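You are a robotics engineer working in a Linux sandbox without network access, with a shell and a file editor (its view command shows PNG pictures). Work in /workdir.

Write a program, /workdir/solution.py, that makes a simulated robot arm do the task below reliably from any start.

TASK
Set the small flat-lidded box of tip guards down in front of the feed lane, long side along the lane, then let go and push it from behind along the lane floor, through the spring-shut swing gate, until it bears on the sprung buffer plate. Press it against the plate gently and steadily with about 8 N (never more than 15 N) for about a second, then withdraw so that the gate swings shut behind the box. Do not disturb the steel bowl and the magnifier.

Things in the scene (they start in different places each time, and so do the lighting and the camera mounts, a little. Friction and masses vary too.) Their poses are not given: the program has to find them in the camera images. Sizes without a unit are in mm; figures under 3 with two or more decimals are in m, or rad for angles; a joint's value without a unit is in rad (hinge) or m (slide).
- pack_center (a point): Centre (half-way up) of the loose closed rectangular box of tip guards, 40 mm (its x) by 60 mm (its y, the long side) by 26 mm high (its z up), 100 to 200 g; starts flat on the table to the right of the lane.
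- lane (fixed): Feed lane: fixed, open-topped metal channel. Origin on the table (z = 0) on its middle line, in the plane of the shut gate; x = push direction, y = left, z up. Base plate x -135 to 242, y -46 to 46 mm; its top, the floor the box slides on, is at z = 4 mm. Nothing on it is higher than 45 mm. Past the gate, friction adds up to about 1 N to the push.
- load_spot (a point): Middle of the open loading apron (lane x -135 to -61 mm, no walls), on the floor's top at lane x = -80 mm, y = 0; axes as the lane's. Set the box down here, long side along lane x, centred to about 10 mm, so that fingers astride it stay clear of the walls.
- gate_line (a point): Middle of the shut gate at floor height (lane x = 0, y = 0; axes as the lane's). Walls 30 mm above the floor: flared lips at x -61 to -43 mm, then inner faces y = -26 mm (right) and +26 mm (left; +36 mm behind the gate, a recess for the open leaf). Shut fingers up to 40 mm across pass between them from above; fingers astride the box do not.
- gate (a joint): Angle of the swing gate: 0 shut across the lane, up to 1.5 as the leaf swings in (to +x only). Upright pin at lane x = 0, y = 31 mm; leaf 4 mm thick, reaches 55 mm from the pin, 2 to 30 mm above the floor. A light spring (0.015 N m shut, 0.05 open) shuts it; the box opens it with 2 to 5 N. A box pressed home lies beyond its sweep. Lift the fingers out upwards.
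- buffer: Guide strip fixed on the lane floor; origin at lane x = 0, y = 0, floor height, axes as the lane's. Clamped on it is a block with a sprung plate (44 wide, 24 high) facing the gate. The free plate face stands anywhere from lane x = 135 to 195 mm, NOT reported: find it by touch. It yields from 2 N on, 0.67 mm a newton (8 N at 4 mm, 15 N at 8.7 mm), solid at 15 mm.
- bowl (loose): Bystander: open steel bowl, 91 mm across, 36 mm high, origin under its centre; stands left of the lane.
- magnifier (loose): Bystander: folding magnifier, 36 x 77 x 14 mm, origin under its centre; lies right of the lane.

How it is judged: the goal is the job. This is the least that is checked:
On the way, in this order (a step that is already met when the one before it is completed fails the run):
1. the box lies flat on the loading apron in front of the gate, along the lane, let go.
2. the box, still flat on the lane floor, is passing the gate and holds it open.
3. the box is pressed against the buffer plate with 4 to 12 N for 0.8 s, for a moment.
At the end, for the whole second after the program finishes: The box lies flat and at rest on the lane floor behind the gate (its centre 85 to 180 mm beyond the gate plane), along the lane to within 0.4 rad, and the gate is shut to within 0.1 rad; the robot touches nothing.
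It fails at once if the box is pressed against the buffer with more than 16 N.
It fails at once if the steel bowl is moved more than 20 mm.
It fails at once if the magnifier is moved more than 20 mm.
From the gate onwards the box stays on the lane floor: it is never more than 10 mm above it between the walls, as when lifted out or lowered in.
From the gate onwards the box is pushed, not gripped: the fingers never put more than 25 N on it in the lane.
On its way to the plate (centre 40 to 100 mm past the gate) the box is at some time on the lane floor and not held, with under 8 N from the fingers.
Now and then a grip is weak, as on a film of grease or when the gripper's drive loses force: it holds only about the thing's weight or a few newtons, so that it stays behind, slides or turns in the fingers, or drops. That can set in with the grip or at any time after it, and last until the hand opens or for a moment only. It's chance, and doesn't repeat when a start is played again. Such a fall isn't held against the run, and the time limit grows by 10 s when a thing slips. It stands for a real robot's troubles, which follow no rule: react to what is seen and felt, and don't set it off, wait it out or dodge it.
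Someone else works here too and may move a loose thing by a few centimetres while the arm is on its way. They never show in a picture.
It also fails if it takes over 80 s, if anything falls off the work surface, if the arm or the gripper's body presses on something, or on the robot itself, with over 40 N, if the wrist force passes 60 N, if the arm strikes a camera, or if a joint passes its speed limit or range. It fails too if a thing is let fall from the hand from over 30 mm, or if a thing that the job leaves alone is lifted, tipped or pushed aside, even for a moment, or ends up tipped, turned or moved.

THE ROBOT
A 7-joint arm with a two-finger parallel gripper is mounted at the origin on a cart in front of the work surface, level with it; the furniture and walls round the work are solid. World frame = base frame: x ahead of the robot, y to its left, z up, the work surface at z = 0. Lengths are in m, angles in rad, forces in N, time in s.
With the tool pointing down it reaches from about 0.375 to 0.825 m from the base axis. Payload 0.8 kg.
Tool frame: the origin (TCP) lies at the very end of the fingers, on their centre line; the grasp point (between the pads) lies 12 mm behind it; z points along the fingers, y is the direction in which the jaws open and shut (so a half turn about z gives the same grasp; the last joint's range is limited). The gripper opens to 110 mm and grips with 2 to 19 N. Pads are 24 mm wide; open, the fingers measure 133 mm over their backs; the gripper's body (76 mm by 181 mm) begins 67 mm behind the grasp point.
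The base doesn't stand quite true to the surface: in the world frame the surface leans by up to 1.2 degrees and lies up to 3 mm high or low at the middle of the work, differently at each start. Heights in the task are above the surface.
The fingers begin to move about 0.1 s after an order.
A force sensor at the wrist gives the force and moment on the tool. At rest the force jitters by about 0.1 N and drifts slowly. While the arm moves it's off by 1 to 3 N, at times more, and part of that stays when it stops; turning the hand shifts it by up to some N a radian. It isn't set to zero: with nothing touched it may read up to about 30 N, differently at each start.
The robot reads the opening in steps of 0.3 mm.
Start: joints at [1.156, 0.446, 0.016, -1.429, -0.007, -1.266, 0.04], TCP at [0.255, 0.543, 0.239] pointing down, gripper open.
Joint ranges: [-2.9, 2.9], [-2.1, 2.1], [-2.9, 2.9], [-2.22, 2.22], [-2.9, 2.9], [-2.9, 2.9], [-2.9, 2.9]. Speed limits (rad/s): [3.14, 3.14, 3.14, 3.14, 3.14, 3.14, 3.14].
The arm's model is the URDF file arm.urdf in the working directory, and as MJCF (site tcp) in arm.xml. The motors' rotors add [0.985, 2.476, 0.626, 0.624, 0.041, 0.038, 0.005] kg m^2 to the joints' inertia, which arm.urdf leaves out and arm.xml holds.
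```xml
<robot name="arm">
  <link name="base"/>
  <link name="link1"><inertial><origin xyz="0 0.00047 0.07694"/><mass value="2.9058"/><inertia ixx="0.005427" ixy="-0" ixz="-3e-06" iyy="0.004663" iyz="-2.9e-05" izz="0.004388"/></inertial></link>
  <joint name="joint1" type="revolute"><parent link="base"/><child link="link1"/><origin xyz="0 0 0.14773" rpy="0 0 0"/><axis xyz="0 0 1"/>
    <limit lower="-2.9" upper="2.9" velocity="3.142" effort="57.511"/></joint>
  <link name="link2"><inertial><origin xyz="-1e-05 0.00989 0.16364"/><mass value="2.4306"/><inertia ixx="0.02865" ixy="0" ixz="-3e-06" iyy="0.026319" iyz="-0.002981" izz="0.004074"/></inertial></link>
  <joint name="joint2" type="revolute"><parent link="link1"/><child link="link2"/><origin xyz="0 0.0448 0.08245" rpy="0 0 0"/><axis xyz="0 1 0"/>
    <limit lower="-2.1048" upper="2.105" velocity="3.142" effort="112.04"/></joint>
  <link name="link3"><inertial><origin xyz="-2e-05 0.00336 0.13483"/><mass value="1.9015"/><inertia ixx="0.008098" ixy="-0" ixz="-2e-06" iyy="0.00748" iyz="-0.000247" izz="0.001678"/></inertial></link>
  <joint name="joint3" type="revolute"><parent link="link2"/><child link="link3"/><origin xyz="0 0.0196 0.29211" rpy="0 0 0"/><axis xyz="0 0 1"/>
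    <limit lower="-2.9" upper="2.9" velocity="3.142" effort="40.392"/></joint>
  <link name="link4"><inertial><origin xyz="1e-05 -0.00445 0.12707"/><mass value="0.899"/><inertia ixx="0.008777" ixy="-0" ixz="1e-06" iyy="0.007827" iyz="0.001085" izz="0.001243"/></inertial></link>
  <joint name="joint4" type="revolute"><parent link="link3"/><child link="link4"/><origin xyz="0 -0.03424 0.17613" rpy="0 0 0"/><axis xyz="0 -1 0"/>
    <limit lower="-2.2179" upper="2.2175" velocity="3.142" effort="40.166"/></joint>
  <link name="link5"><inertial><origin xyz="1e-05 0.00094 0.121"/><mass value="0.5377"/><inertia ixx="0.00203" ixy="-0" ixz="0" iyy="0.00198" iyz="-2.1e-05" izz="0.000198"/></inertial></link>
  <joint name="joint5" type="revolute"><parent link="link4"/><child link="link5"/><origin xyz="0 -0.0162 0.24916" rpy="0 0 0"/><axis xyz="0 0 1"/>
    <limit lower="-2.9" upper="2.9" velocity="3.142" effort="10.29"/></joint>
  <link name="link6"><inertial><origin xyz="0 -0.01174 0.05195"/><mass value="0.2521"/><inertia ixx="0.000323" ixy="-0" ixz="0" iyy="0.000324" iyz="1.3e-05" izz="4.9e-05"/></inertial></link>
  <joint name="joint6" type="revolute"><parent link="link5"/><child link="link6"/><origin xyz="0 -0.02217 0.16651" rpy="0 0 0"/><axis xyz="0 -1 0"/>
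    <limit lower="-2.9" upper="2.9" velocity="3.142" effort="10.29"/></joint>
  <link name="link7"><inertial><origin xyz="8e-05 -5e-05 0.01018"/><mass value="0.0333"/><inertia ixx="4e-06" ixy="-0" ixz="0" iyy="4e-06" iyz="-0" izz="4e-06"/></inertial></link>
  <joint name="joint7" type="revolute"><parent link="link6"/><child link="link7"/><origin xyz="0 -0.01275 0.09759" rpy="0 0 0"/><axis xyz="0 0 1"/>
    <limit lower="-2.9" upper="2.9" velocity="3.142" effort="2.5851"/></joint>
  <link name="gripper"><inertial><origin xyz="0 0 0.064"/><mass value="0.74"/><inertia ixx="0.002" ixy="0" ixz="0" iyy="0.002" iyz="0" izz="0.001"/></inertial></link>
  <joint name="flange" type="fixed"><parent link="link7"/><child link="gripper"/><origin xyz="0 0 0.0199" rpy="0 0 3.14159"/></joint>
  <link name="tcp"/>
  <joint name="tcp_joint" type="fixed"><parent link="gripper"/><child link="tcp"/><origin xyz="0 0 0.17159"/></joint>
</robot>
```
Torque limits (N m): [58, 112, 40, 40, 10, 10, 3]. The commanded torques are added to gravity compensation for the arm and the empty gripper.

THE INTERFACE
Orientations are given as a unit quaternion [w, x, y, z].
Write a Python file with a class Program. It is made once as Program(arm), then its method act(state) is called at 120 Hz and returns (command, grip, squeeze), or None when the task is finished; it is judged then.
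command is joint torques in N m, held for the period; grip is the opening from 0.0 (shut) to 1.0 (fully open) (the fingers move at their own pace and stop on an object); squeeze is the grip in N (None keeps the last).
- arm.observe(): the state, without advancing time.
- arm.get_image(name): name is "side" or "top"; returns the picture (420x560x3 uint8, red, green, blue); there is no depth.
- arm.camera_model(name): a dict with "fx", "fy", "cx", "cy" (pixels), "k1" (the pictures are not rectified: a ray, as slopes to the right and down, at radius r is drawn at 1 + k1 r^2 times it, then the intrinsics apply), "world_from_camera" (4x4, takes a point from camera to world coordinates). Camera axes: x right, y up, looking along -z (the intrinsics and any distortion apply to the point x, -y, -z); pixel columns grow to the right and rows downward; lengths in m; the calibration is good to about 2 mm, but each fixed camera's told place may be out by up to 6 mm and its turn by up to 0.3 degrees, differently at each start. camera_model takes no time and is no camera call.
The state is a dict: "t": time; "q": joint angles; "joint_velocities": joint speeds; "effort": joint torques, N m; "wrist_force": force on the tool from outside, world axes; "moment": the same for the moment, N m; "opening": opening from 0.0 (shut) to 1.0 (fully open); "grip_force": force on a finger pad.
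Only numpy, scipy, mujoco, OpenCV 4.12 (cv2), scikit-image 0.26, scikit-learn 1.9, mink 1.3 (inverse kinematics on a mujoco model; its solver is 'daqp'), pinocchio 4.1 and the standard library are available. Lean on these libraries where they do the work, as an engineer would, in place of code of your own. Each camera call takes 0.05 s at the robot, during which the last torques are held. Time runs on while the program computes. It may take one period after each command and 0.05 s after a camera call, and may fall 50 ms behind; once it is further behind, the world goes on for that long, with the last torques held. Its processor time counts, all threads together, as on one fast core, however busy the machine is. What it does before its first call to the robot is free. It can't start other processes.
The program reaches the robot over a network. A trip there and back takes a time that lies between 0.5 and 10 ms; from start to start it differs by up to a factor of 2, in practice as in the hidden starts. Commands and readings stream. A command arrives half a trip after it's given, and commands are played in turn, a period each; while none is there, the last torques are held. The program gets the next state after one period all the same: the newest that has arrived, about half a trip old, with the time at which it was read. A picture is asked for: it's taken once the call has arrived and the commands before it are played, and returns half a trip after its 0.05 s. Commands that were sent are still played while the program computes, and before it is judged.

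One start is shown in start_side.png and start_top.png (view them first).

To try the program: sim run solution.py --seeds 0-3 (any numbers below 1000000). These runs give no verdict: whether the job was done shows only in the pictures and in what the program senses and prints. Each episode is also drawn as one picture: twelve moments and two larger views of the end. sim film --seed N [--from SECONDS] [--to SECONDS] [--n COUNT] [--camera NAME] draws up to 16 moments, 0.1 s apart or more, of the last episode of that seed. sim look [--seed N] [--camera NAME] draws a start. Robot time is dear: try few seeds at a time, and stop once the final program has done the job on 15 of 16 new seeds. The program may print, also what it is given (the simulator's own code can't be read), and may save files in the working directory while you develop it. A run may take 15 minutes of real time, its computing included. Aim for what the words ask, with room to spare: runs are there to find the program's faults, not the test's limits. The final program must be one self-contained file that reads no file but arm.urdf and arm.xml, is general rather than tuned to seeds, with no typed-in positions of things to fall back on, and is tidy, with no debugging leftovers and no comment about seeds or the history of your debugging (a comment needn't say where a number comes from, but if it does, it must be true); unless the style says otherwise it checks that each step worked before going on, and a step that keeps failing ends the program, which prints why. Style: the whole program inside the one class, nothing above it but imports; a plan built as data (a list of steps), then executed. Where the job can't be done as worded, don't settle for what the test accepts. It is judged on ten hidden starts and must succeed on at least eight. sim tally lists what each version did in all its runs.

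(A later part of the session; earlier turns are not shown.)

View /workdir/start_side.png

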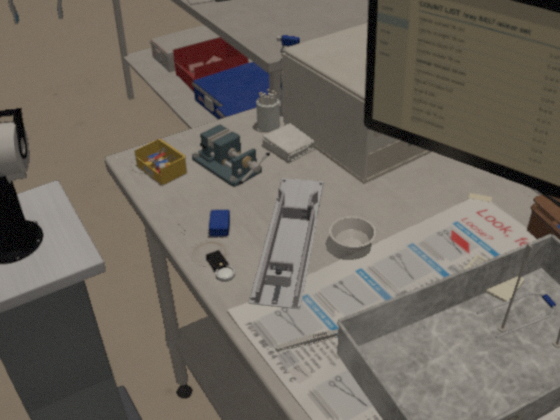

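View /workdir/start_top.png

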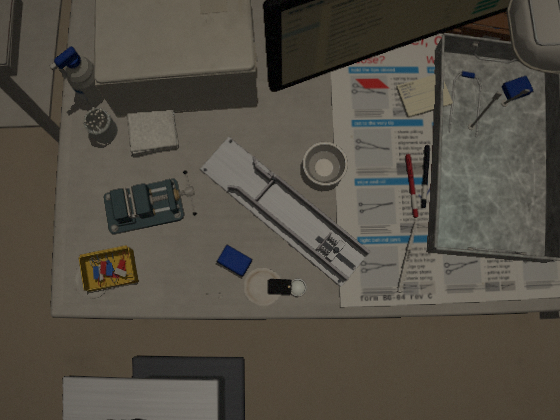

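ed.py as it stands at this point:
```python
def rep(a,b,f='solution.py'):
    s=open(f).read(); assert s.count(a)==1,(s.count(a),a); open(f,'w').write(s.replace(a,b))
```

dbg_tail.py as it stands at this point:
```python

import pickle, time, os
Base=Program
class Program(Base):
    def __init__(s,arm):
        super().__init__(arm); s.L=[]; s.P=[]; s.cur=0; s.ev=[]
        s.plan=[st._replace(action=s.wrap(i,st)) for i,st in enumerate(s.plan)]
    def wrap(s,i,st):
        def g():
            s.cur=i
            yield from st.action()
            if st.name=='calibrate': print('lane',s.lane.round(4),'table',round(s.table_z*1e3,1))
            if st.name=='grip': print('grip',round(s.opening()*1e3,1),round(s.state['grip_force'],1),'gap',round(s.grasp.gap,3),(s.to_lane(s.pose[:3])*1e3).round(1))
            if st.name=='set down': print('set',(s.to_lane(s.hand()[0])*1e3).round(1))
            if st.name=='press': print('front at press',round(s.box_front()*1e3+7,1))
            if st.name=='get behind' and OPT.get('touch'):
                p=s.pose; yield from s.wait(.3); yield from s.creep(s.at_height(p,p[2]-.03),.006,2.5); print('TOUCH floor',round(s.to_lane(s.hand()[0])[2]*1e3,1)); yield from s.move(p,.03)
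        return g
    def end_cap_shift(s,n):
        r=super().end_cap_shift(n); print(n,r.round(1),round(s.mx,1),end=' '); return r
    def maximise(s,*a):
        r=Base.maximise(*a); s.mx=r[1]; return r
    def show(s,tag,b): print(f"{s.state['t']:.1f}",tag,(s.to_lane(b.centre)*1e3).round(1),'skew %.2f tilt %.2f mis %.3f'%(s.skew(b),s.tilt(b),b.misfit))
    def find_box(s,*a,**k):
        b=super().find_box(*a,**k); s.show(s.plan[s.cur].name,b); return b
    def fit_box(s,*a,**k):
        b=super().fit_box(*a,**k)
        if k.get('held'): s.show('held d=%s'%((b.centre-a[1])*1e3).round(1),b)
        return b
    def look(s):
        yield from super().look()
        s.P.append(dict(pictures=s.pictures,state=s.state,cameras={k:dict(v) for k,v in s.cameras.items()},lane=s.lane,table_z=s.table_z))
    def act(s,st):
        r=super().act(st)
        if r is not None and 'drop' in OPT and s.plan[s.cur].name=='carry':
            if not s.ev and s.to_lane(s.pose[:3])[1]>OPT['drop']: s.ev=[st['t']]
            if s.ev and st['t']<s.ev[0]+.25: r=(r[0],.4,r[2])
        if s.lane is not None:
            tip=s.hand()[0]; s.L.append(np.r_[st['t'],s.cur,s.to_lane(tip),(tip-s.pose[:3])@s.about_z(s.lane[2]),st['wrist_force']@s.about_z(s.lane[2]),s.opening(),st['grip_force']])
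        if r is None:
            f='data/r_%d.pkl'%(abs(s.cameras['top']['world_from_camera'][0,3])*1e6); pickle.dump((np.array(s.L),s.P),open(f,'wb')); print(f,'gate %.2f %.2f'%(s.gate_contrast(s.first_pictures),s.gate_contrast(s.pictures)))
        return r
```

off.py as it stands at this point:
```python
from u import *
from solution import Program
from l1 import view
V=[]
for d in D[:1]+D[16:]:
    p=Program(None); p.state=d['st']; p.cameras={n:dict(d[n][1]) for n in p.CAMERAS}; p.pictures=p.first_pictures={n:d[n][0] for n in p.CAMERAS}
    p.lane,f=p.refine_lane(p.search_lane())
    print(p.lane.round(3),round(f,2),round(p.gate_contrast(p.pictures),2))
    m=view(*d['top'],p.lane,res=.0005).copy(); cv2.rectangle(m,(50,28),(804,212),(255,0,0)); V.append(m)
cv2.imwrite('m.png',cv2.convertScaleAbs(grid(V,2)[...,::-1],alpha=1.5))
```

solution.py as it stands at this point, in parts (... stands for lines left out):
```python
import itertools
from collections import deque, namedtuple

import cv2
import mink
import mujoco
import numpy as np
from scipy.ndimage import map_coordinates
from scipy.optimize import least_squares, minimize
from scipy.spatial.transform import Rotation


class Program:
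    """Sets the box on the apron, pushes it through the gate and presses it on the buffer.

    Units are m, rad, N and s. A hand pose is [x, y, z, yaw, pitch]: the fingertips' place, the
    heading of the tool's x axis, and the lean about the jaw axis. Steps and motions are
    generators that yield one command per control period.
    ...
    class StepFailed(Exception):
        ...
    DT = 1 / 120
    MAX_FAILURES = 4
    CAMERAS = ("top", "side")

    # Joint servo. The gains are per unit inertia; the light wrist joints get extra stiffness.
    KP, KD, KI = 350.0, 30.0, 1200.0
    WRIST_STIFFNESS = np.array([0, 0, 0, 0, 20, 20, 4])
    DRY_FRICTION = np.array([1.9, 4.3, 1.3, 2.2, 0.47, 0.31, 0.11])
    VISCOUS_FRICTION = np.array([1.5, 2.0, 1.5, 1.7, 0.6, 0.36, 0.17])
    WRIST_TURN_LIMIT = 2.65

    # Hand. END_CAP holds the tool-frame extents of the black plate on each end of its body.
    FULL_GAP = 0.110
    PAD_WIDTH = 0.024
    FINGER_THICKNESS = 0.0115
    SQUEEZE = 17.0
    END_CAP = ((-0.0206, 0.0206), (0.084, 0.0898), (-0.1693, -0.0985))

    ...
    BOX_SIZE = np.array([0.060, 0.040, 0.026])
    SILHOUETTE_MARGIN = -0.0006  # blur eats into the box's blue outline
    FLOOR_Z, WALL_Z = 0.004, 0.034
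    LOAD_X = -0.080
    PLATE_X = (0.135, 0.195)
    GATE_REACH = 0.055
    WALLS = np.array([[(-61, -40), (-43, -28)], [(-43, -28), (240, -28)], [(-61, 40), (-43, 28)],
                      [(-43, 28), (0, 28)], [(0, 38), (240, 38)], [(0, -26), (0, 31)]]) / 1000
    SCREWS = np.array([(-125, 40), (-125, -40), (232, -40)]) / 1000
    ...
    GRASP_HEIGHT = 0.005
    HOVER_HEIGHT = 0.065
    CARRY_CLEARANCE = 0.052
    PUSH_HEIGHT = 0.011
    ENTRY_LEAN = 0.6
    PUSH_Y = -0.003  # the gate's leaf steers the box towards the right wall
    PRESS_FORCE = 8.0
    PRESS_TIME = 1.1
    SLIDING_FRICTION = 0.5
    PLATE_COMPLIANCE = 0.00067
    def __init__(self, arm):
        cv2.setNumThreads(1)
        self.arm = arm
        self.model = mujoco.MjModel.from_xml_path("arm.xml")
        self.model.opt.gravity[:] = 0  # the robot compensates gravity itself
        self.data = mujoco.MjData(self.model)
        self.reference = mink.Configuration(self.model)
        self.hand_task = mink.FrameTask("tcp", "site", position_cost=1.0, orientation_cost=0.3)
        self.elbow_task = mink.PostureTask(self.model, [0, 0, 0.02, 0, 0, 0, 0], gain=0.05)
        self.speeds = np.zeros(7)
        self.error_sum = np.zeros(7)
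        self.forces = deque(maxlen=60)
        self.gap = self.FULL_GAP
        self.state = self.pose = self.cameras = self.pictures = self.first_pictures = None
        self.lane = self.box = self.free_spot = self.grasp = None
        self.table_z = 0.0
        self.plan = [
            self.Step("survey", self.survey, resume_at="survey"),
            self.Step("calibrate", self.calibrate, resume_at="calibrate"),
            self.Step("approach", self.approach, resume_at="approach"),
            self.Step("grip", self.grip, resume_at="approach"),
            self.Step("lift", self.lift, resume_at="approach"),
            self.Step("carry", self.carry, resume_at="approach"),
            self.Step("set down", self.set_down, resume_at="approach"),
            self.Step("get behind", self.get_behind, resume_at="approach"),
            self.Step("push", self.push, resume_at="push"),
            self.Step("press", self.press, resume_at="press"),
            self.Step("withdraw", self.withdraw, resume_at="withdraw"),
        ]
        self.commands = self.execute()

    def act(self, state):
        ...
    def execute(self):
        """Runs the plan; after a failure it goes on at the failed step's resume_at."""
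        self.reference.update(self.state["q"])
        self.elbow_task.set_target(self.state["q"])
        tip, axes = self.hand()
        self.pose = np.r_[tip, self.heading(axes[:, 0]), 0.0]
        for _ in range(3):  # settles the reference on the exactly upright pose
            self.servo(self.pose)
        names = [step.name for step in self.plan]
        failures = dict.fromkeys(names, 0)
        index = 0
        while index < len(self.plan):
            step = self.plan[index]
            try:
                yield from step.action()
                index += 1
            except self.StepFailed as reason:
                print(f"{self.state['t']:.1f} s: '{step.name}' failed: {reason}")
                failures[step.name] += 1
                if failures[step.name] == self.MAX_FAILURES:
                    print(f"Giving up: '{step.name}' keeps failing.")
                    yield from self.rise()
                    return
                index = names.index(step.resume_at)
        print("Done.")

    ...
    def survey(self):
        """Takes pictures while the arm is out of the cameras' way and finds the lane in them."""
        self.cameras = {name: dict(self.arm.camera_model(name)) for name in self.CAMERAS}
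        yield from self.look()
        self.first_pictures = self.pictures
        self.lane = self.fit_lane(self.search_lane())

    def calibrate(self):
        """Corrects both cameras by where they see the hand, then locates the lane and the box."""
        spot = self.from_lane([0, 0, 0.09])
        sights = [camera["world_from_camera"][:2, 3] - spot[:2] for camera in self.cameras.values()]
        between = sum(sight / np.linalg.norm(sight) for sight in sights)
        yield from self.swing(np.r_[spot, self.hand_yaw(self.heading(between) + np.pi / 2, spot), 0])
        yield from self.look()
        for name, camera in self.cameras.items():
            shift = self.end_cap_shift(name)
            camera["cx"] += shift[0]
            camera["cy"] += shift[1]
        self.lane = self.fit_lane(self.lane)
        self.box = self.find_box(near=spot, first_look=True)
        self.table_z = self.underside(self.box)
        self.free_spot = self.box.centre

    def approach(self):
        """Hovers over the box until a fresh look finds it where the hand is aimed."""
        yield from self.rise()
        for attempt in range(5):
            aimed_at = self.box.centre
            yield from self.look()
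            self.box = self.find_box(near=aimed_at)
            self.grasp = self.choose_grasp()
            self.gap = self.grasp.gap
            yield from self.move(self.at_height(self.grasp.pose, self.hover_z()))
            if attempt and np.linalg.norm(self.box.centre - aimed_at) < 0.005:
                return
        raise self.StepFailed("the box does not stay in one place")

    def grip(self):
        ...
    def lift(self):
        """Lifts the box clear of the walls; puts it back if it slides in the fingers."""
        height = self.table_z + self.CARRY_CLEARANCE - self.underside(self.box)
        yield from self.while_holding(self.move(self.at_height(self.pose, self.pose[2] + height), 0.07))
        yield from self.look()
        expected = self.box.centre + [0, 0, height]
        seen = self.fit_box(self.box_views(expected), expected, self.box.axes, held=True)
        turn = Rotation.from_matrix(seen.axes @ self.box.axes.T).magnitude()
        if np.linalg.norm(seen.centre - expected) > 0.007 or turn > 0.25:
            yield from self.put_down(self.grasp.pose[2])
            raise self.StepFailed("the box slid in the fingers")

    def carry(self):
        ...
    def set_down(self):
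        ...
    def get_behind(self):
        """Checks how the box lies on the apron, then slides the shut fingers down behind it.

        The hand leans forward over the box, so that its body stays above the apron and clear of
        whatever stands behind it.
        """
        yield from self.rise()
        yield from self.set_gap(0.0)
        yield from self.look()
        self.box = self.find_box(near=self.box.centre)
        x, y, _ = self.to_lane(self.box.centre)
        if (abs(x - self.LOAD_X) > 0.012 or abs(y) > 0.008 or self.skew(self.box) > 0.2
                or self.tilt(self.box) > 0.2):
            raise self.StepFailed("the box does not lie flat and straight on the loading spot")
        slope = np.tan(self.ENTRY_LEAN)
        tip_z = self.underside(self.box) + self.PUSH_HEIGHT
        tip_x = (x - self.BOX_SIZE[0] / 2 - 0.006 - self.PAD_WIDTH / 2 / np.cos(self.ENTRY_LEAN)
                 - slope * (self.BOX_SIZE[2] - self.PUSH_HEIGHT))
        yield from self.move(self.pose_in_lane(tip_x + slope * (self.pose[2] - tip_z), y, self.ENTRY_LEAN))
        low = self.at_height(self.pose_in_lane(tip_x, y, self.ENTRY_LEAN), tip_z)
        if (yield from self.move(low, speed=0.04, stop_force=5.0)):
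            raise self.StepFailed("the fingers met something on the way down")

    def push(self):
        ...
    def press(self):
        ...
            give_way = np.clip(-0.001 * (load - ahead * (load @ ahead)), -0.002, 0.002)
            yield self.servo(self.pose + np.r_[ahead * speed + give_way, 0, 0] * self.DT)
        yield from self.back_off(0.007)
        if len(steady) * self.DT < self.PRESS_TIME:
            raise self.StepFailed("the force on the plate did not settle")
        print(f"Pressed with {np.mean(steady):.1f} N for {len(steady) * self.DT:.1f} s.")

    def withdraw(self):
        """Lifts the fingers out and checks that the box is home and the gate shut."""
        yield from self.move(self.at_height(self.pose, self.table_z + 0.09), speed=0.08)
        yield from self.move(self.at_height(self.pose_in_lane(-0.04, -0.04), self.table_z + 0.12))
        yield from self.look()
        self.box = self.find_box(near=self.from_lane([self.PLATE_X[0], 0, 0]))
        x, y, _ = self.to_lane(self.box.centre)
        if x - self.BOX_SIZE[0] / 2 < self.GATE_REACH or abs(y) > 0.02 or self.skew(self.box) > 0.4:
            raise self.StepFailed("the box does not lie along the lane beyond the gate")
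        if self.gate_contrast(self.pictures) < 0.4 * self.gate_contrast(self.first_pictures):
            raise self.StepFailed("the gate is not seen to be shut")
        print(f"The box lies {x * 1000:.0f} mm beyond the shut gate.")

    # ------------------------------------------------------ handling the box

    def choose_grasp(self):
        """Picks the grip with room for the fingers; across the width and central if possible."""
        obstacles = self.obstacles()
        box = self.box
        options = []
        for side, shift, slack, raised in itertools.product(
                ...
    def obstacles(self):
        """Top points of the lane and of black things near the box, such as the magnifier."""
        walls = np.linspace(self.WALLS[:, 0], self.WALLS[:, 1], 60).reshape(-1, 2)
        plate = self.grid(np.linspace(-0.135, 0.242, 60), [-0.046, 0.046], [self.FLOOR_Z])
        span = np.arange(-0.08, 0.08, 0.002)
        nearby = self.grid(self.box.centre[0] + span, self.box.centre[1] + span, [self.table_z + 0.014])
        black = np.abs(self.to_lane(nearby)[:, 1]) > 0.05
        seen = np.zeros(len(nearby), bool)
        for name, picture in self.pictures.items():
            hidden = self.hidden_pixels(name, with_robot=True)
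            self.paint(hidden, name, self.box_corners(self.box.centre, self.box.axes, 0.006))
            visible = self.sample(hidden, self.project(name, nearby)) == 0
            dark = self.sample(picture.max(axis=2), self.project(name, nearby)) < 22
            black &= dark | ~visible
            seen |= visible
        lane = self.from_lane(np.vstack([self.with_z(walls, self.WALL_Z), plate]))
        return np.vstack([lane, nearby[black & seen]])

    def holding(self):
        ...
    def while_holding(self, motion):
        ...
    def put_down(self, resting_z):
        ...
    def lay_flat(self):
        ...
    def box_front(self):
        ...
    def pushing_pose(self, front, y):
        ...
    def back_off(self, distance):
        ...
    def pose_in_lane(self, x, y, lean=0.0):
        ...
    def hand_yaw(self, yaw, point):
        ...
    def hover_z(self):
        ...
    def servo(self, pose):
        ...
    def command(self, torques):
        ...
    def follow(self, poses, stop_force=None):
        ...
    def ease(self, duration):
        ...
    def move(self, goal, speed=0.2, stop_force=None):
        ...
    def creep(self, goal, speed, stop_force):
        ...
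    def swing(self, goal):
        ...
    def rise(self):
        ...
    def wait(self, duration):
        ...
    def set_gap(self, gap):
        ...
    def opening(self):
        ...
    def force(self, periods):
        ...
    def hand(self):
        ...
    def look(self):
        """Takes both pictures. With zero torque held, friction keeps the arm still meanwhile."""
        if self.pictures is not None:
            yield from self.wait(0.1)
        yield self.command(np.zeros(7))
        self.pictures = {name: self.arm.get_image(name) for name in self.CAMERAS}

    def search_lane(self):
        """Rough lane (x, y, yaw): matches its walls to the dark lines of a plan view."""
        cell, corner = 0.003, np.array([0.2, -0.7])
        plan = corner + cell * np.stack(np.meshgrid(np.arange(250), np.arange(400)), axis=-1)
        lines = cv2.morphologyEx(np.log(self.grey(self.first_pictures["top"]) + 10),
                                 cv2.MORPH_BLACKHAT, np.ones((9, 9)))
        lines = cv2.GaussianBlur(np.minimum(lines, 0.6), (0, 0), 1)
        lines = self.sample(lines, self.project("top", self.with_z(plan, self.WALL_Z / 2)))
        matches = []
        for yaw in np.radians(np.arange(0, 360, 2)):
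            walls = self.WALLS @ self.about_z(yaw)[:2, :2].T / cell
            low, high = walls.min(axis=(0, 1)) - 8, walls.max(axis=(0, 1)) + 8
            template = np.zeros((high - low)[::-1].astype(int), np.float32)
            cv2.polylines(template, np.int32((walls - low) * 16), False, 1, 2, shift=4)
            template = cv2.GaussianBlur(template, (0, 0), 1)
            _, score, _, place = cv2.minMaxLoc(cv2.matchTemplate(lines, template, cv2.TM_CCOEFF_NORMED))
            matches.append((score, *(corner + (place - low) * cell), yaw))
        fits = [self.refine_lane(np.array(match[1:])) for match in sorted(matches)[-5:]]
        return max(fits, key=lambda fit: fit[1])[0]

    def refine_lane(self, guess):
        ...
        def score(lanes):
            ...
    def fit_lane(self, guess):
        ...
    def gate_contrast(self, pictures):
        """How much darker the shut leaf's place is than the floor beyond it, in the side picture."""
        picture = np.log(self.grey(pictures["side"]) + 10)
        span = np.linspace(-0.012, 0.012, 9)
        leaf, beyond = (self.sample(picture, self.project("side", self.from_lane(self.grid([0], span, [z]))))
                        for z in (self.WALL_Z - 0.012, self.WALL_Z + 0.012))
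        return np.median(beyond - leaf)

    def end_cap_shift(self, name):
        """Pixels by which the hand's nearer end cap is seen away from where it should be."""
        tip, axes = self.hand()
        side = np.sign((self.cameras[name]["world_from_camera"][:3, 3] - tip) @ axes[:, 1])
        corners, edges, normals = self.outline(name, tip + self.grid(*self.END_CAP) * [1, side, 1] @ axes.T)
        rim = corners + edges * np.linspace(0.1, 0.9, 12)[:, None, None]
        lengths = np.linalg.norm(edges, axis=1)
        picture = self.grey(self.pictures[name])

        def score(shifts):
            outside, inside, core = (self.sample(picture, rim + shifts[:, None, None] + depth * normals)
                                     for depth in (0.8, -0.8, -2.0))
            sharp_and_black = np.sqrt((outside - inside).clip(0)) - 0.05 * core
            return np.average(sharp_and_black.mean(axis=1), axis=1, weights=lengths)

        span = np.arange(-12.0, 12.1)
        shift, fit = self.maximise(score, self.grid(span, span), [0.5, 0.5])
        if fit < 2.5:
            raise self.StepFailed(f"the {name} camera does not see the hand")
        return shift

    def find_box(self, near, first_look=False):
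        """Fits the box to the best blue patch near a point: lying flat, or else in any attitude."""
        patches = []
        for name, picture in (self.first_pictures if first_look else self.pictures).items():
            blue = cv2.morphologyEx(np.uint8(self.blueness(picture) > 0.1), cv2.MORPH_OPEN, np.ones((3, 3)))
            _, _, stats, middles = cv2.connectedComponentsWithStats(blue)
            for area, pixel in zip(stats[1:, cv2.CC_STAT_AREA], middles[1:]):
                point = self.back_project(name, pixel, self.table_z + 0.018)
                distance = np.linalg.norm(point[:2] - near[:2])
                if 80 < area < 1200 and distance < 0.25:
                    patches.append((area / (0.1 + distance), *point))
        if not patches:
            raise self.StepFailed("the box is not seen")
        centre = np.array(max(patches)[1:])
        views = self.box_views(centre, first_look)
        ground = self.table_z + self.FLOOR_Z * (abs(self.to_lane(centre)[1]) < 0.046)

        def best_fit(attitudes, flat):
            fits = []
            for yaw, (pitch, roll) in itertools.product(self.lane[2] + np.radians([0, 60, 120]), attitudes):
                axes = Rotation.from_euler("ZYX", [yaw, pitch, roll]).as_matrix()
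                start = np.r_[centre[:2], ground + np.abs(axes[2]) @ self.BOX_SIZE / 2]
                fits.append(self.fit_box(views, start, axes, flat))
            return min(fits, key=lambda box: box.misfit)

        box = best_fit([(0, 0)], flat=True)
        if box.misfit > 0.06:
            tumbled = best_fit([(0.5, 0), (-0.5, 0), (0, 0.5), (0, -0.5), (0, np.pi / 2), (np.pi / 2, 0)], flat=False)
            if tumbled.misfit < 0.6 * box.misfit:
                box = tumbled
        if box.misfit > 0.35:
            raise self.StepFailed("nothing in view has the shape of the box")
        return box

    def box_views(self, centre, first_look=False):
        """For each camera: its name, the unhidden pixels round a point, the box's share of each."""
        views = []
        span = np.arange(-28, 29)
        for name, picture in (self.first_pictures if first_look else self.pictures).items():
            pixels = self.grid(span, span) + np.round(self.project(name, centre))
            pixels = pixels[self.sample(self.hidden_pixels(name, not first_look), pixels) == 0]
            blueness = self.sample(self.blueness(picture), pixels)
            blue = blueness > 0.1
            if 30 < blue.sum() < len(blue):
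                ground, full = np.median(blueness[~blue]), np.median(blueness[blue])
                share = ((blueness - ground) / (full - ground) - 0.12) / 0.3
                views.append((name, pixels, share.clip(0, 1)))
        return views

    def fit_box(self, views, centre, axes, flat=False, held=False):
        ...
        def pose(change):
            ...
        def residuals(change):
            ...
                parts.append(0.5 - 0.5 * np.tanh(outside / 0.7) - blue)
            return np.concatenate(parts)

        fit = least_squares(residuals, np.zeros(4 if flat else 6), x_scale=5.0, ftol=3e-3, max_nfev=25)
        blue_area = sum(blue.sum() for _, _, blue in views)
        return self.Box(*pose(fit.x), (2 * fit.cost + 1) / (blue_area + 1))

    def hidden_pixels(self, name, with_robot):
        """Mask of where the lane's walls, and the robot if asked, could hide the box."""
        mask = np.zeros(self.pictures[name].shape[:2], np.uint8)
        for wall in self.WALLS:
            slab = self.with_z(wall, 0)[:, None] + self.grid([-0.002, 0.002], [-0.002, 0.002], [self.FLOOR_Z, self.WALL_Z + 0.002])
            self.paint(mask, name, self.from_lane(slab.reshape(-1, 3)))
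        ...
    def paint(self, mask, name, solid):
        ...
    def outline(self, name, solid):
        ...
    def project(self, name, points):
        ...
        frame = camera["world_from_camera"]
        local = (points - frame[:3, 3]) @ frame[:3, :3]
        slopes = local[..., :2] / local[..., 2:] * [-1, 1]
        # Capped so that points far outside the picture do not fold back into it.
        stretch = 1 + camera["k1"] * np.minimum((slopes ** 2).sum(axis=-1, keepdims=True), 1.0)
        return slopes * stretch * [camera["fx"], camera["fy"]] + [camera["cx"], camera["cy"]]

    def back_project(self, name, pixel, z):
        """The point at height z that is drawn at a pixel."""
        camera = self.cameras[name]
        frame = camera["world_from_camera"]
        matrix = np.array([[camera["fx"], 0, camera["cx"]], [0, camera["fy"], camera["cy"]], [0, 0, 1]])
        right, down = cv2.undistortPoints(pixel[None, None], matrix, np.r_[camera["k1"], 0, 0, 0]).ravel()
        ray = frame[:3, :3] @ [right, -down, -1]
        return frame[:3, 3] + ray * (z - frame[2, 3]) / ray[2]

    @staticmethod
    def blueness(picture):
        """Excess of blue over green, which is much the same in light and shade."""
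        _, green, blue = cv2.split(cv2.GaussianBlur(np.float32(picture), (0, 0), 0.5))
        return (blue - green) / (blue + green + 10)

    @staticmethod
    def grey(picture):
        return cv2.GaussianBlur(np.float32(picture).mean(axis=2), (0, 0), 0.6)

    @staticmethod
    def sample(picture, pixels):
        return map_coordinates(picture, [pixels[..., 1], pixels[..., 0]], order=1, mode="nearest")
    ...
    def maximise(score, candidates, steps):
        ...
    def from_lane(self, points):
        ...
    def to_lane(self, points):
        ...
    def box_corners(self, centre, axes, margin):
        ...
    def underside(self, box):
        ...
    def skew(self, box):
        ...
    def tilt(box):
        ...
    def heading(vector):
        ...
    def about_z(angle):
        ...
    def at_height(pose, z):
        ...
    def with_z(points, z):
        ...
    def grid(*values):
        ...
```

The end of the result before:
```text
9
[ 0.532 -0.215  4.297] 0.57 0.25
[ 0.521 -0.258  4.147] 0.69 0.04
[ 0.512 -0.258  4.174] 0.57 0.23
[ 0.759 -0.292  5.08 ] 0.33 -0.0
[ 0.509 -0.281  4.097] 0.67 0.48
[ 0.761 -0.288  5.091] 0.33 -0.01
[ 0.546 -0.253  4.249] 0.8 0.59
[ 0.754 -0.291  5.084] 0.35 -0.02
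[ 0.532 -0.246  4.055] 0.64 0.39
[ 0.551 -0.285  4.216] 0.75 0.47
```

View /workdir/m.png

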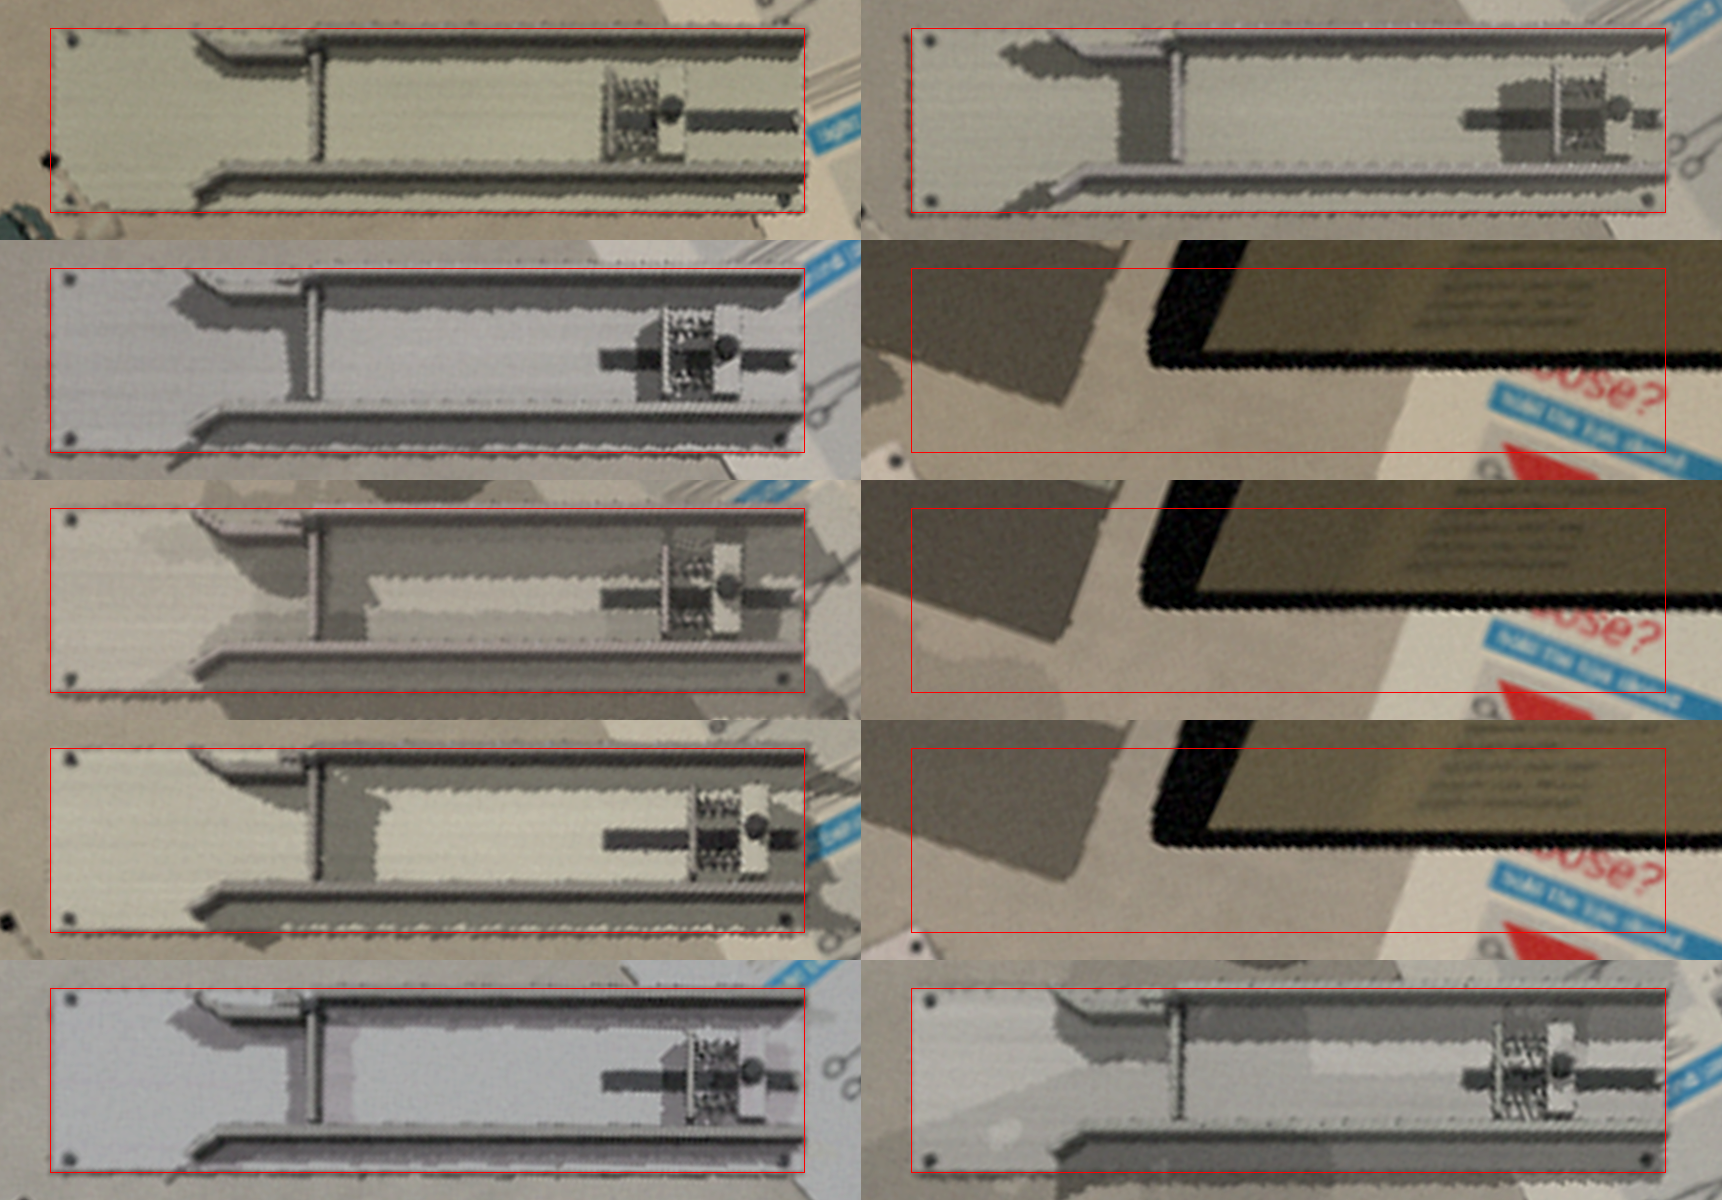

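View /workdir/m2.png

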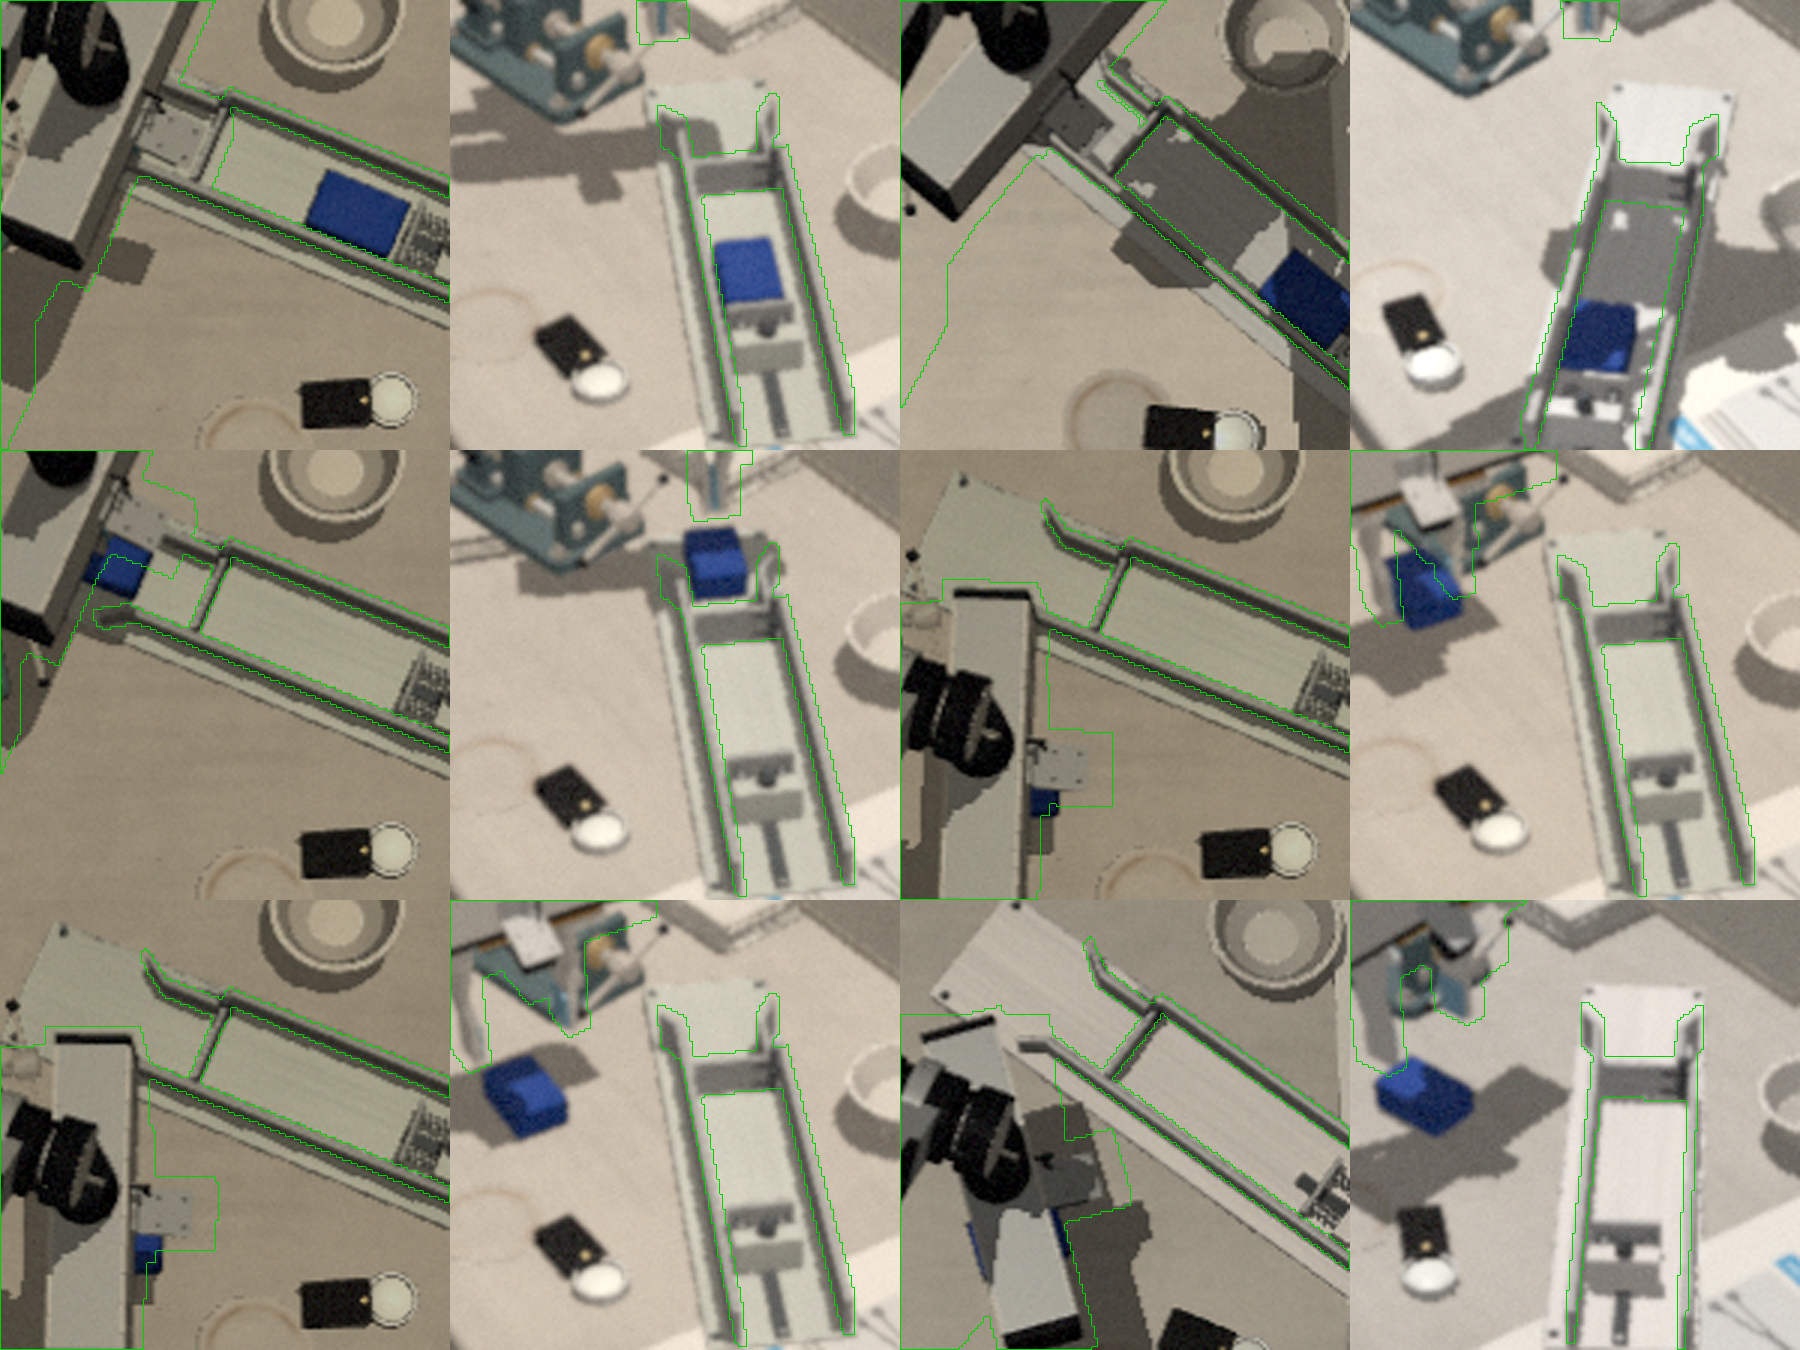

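```bash
cd /workdir; python - <<'E'
from ed import rep
def between(a,b,new):
    s=open('solution.py').read(); rep(s[s.index(a):s.index(b)],new)
between("    def search_lane","    def end_cap_shift",'''    def lane_candidates(self):
        """Lane poses (x, y, yaw) that put two of its screws on dark dots of the top picture."""
        picture = np.log(self.grey(self.first_pictures["top"]) + 10)
        ring = cv2.circle(np.zeros((7, 7), np.uint8), (3, 3), 3, 1)
        dots = peak_local_max(cv2.erode(picture, ring) - picture, 2, threshold_abs=0.04, num_peaks=400)
        dots = self.back_project("top", dots[:, ::-1], self.FLOOR_Z)[:, :2] @ [1, 1j]
        spans = dots - dots[:, None]
        candidates = []
        for first, second in itertools.combinations(self.SCREWS @ [1, 1j], 2):
            i, j = np.nonzero(np.abs(np.abs(spans) - abs(second - first)) < 0.005)
            for play in np.linspace(-0.0025, 0.0025, 7):
                yaw = np.angle(spans[i, j] / (second - first)) + play / abs(second - first)
                origin = (dots[i] + dots[j] - np.exp(1j * yaw) * (first + second)) / 2
                candidates.append(np.column_stack([origin.real, origin.imag, yaw]))
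        candidates = np.vstack(candidates)
        distance = np.linalg.norm(candidates[:, :2], axis=1)
        return candidates[(distance > self.REACH[0]) & (distance < self.REACH[1])]

    def fit_lane(self, candidates):
        """The lane pose whose screws, guide strip and walls best match the top picture."""
        picture = np.log(self.grey(self.first_pictures["top"]) + 10)
        screws = self.with_z(self.SCREWS, self.FLOOR_Z + 0.001)[:, None]
        strip = self.grid(np.linspace(0.143, 0.235, 16), [0], [self.FLOOR_Z])[:, None]
        wall_tops = self.grid(np.linspace(0.02, 0.22, 10), [-0.028, 0.038], [self.WALL_Z])[:, None]
        around = np.array([(0, 1, 0), (0, -1, 0), (1, 0, 0), (-1, 0, 0)])
        # Each mark: its weight, points that should be dark, and lighter points beside them.
        marks = [(0.5, screws, screws + 0.005 * around),
                 (0.3, strip + 0.003 * around[:2], strip + 0.007 * around[:2]),
                 (0.2, wall_tops - [0, 0.002, 0.015], wall_tops)]

        def score(lanes):
            turns = Rotation.from_euler("z", lanes[:, 2:]).inv().as_matrix()[:, None]
            origins = self.with_z(lanes[:, :2], 0)[:, None, None]
            total = 0
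            for weight, *points in marks:
                dark, light = (self.sample(picture, self.project("top", origins + p @ turns)) for p in points)
                contrast = (light.min(axis=2) - dark.max(axis=2)).clip(0)
                total += weight * np.tanh(4 * contrast).mean(axis=1)
            return total

        if len(candidates):
            lane, fit = self.maximise(score, candidates, [0.001, 0.001, 0.004])
            if fit > 0.45:
                return lane
        raise self.StepFailed("the lane is not seen")

    def gate_likeness(self):
        """Correlation of the top view of the gate line with the first one, when it was shut."""
        line = self.grid(np.linspace(-0.006, 0.010, 17), np.linspace(-0.018, 0.012, 12), [self.WALL_Z])
        pixels = self.project("top", self.from_lane(line))
        return np.corrcoef([self.sample(self.grey(pictures["top"]), pixels)
                            for pictures in (self.first_pictures, self.pictures)])[0, 1]

''')
rep("from scipy.spatial.transform import Rotation\n","from scipy.spatial.transform import Rotation\nfrom skimage.feature import peak_local_max\n")
rep("    WRIST_TURN_LIMIT = 2.65\n","    WRIST_TURN_LIMIT = 2.65\n    REACH = (0.375, 0.825)\n")
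rep("self.fit_lane(self.search_lane())","self.fit_lane(self.lane_candidates())")
rep("self.fit_lane(self.lane)","self.fit_lane(self.lane_candidates())")
between("    def back_project","    @staticmethod\n    def blueness",'''    def back_project(self, name, pixels, z):
        """The points at height z that are drawn at the pixels."""
        camera = self.cameras[name]
        frame = camera["world_from_camera"]
        matrix = np.array([[camera["fx"], 0, camera["cx"]], [0, camera["fy"], camera["cy"]], [0, 0, 1]])
        slopes = cv2.undistortPoints(np.array(pixels, float)[:, None], matrix, np.r_[camera["k1"], 0, 0, 0])
        rays = self.with_z(slopes[:, 0] * [1, -1], -1) @ frame[:3, :3].T
        return frame[:3, 3] + rays * (z - frame[2, 3]) / rays[:, 2:]

''')
rep("self.back_project(name, pixel, self.table_z + 0.018)","self.back_project(name, [pixel], self.table_z + 0.018)[0]")
between("    def withdraw","    # ------------------------------------------------------ handling",'''    def withdraw(self):
        """Lifts the fingers out, returns to the start and checks the box and the gate."""
        yield from self.rise()
        yield from self.move(self.at_height(self.pose, self.home[2]))
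        yield from self.swing(self.home)
        yield from self.look()
        # The buffer hides part of the box from the side camera.
        self.box = self.find_box(self.from_lane([self.PLATE_X[0], 0, 0]), {"top": self.pictures["top"]})
        x, y, _ = self.to_lane(self.box.centre)
        if x - self.BOX_SIZE[0] / 2 < self.GATE_REACH or abs(y) > 0.02 or self.skew(self.box) > 0.4:
            raise self.StepFailed("the box does not lie along the lane beyond the gate")
        if self.gate_likeness() < 0.7:
            raise self.StepFailed("the gate is not seen to be shut")
        print(f"The box lies {x * 1000:.0f} mm beyond the shut gate.")

''')
rep("self.pose = np.r_[tip, self.heading","self.home = self.pose = np.r_[tip, self.heading")
rep("self.lane = self.box = self.free_spot","self.home = self.lane = self.box = self.free_spot")
rep("def find_box(self, near, first_look=False):","def find_box(self, near, pictures, with_robot=True):")
rep("def box_views(self, centre, first_look=False):","def box_views(self, centre, pictures, with_robot=True):")
s=open('solution.py').read().replace("(self.first_pictures if first_look else self.pictures).items()","pictures.items()");open('solution.py','w').write(s)
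rep("self.box_views(centre, first_look)","self.box_views(centre, pictures, with_robot)")
rep("not first_look","with_robot")
rep("find_box(near=spot, first_look=True)","find_box(spot, self.first_pictures, with_robot=False)")
rep("find_box(near=aimed_at)","find_box(aimed_at, self.pictures)")
rep("find_box(near=self.box.centre)","find_box(self.box.centre, self.pictures)")
rep("self.box_views(expected)","self.box_views(expected, self.pictures)")
rep("'gate %.2f %.2f'%(s.gate_contrast(s.first_pictures),s.gate_contrast(s.pictures))","'gate %.2f'%s.gate_likeness()",'dbg_tail.py')
rep("""    p.lane,f=p.refine_lane(p.search_lane())
    print(p.lane.round(3),round(f,2),round(p.gate_contrast(p.pictures),2))""","""    def mx(score,c,st):
        r=Program.maximise(score,c,st); s=score(c); far=np.linalg.norm(c[:,:2]-r[0][:2],axis=1)>.008
        print(len(c),r[0].round(3),round(r[1],2),s.max().round(2),'rival',s[far].max().round(2),end=' '); return r
    import time;t=time.process_time();p.maximise=mx; p.lane=p.fit_lane(p.lane_candidates());print(round(time.process_time()-t,2))""",'off.py')
rep("D[:1]+D[16:]","D",'off.py');rep("grid(V,2)","grid(V[:1]+V[16:],2)",'off.py')
E
python off.py
```

View /workdir/m.png

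```text
25053 [ 0.532 -0.215 -1.987] 0.74 0.66 rival 0.37 0.69
23925 [ 0.566 -0.259 -2.216] 0.9 0.9 rival 0.36 0.61
19729 [ 0.526 -0.261 -2.292] 0.87 0.86 rival 0.4 0.51
24275 [ 0.555 -0.249 -2.296] 0.9 0.87 rival 0.49 0.61
23924 [ 0.51  -0.271 -2.118] 0.9 0.9 rival 0.48 0.59
20769 [ 0.507 -0.246 -2.018] 0.89 0.87 rival 0.49 0.53
16857 [ 0.539 -0.261 -2.184] 0.86 0.85 rival 0.32 0.44
26525 [ 0.524 -0.223 -2.044] 0.92 0.91 rival 0.52 0.7
26096 [ 0.545 -0.225 -2.241] 0.86 0.84 rival 0.49 0.67
18979 [ 0.564 -0.261 -2.046] 0.79 0.79 rival 0.41 0.5
26027 [ 0.563 -0.265 -2.272] 0.83 0.83 rival 0.4 0.69
20201 [ 0.504 -0.251 -2.309] 0.9 0.89 rival 0.4 0.53
17999 [ 0.52  -0.219 -2.261] 0.91 0.91 rival 0.44 0.47
21979 [ 0.514 -0.22  -2.162] 0.7 0.67 rival 0.39 0.58
20500 [ 0.554 -0.251 -2.015] 0.9 0.89 rival 0.38 0.53
15799 [ 0.545 -0.228 -2.304] 0.85 0.85 rival 0.41 0.41
19948 [ 0.521 -0.258 -2.136] 0.82 0.78 rival 0.35 0.53
18059 [ 0.513 -0.257 -2.11 ] 0.78 0.75 rival 0.41 0.54
25098 [ 0.549 -0.245 -2.285] 0.85 0.84 rival 0.4 0.75
20534 [ 0.509 -0.281 -2.186] 0.81 0.79 rival 0.35 0.62
17892 [ 0.521 -0.269 -2.287] 0.88 0.88 rival 0.39 0.54
21412 [ 0.547 -0.253 -2.037] 0.88 0.81 rival 0.41 0.61
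22228 [ 0.542 -0.251 -2.318] 0.85 0.85 rival 0.39 0.68
21745 [ 0.532 -0.246 -2.228] 0.79 0.78 rival 0.43 0.67
20193 [ 0.551 -0.284 -2.066] 0.87 0.87 rival 0.48 0.68
```

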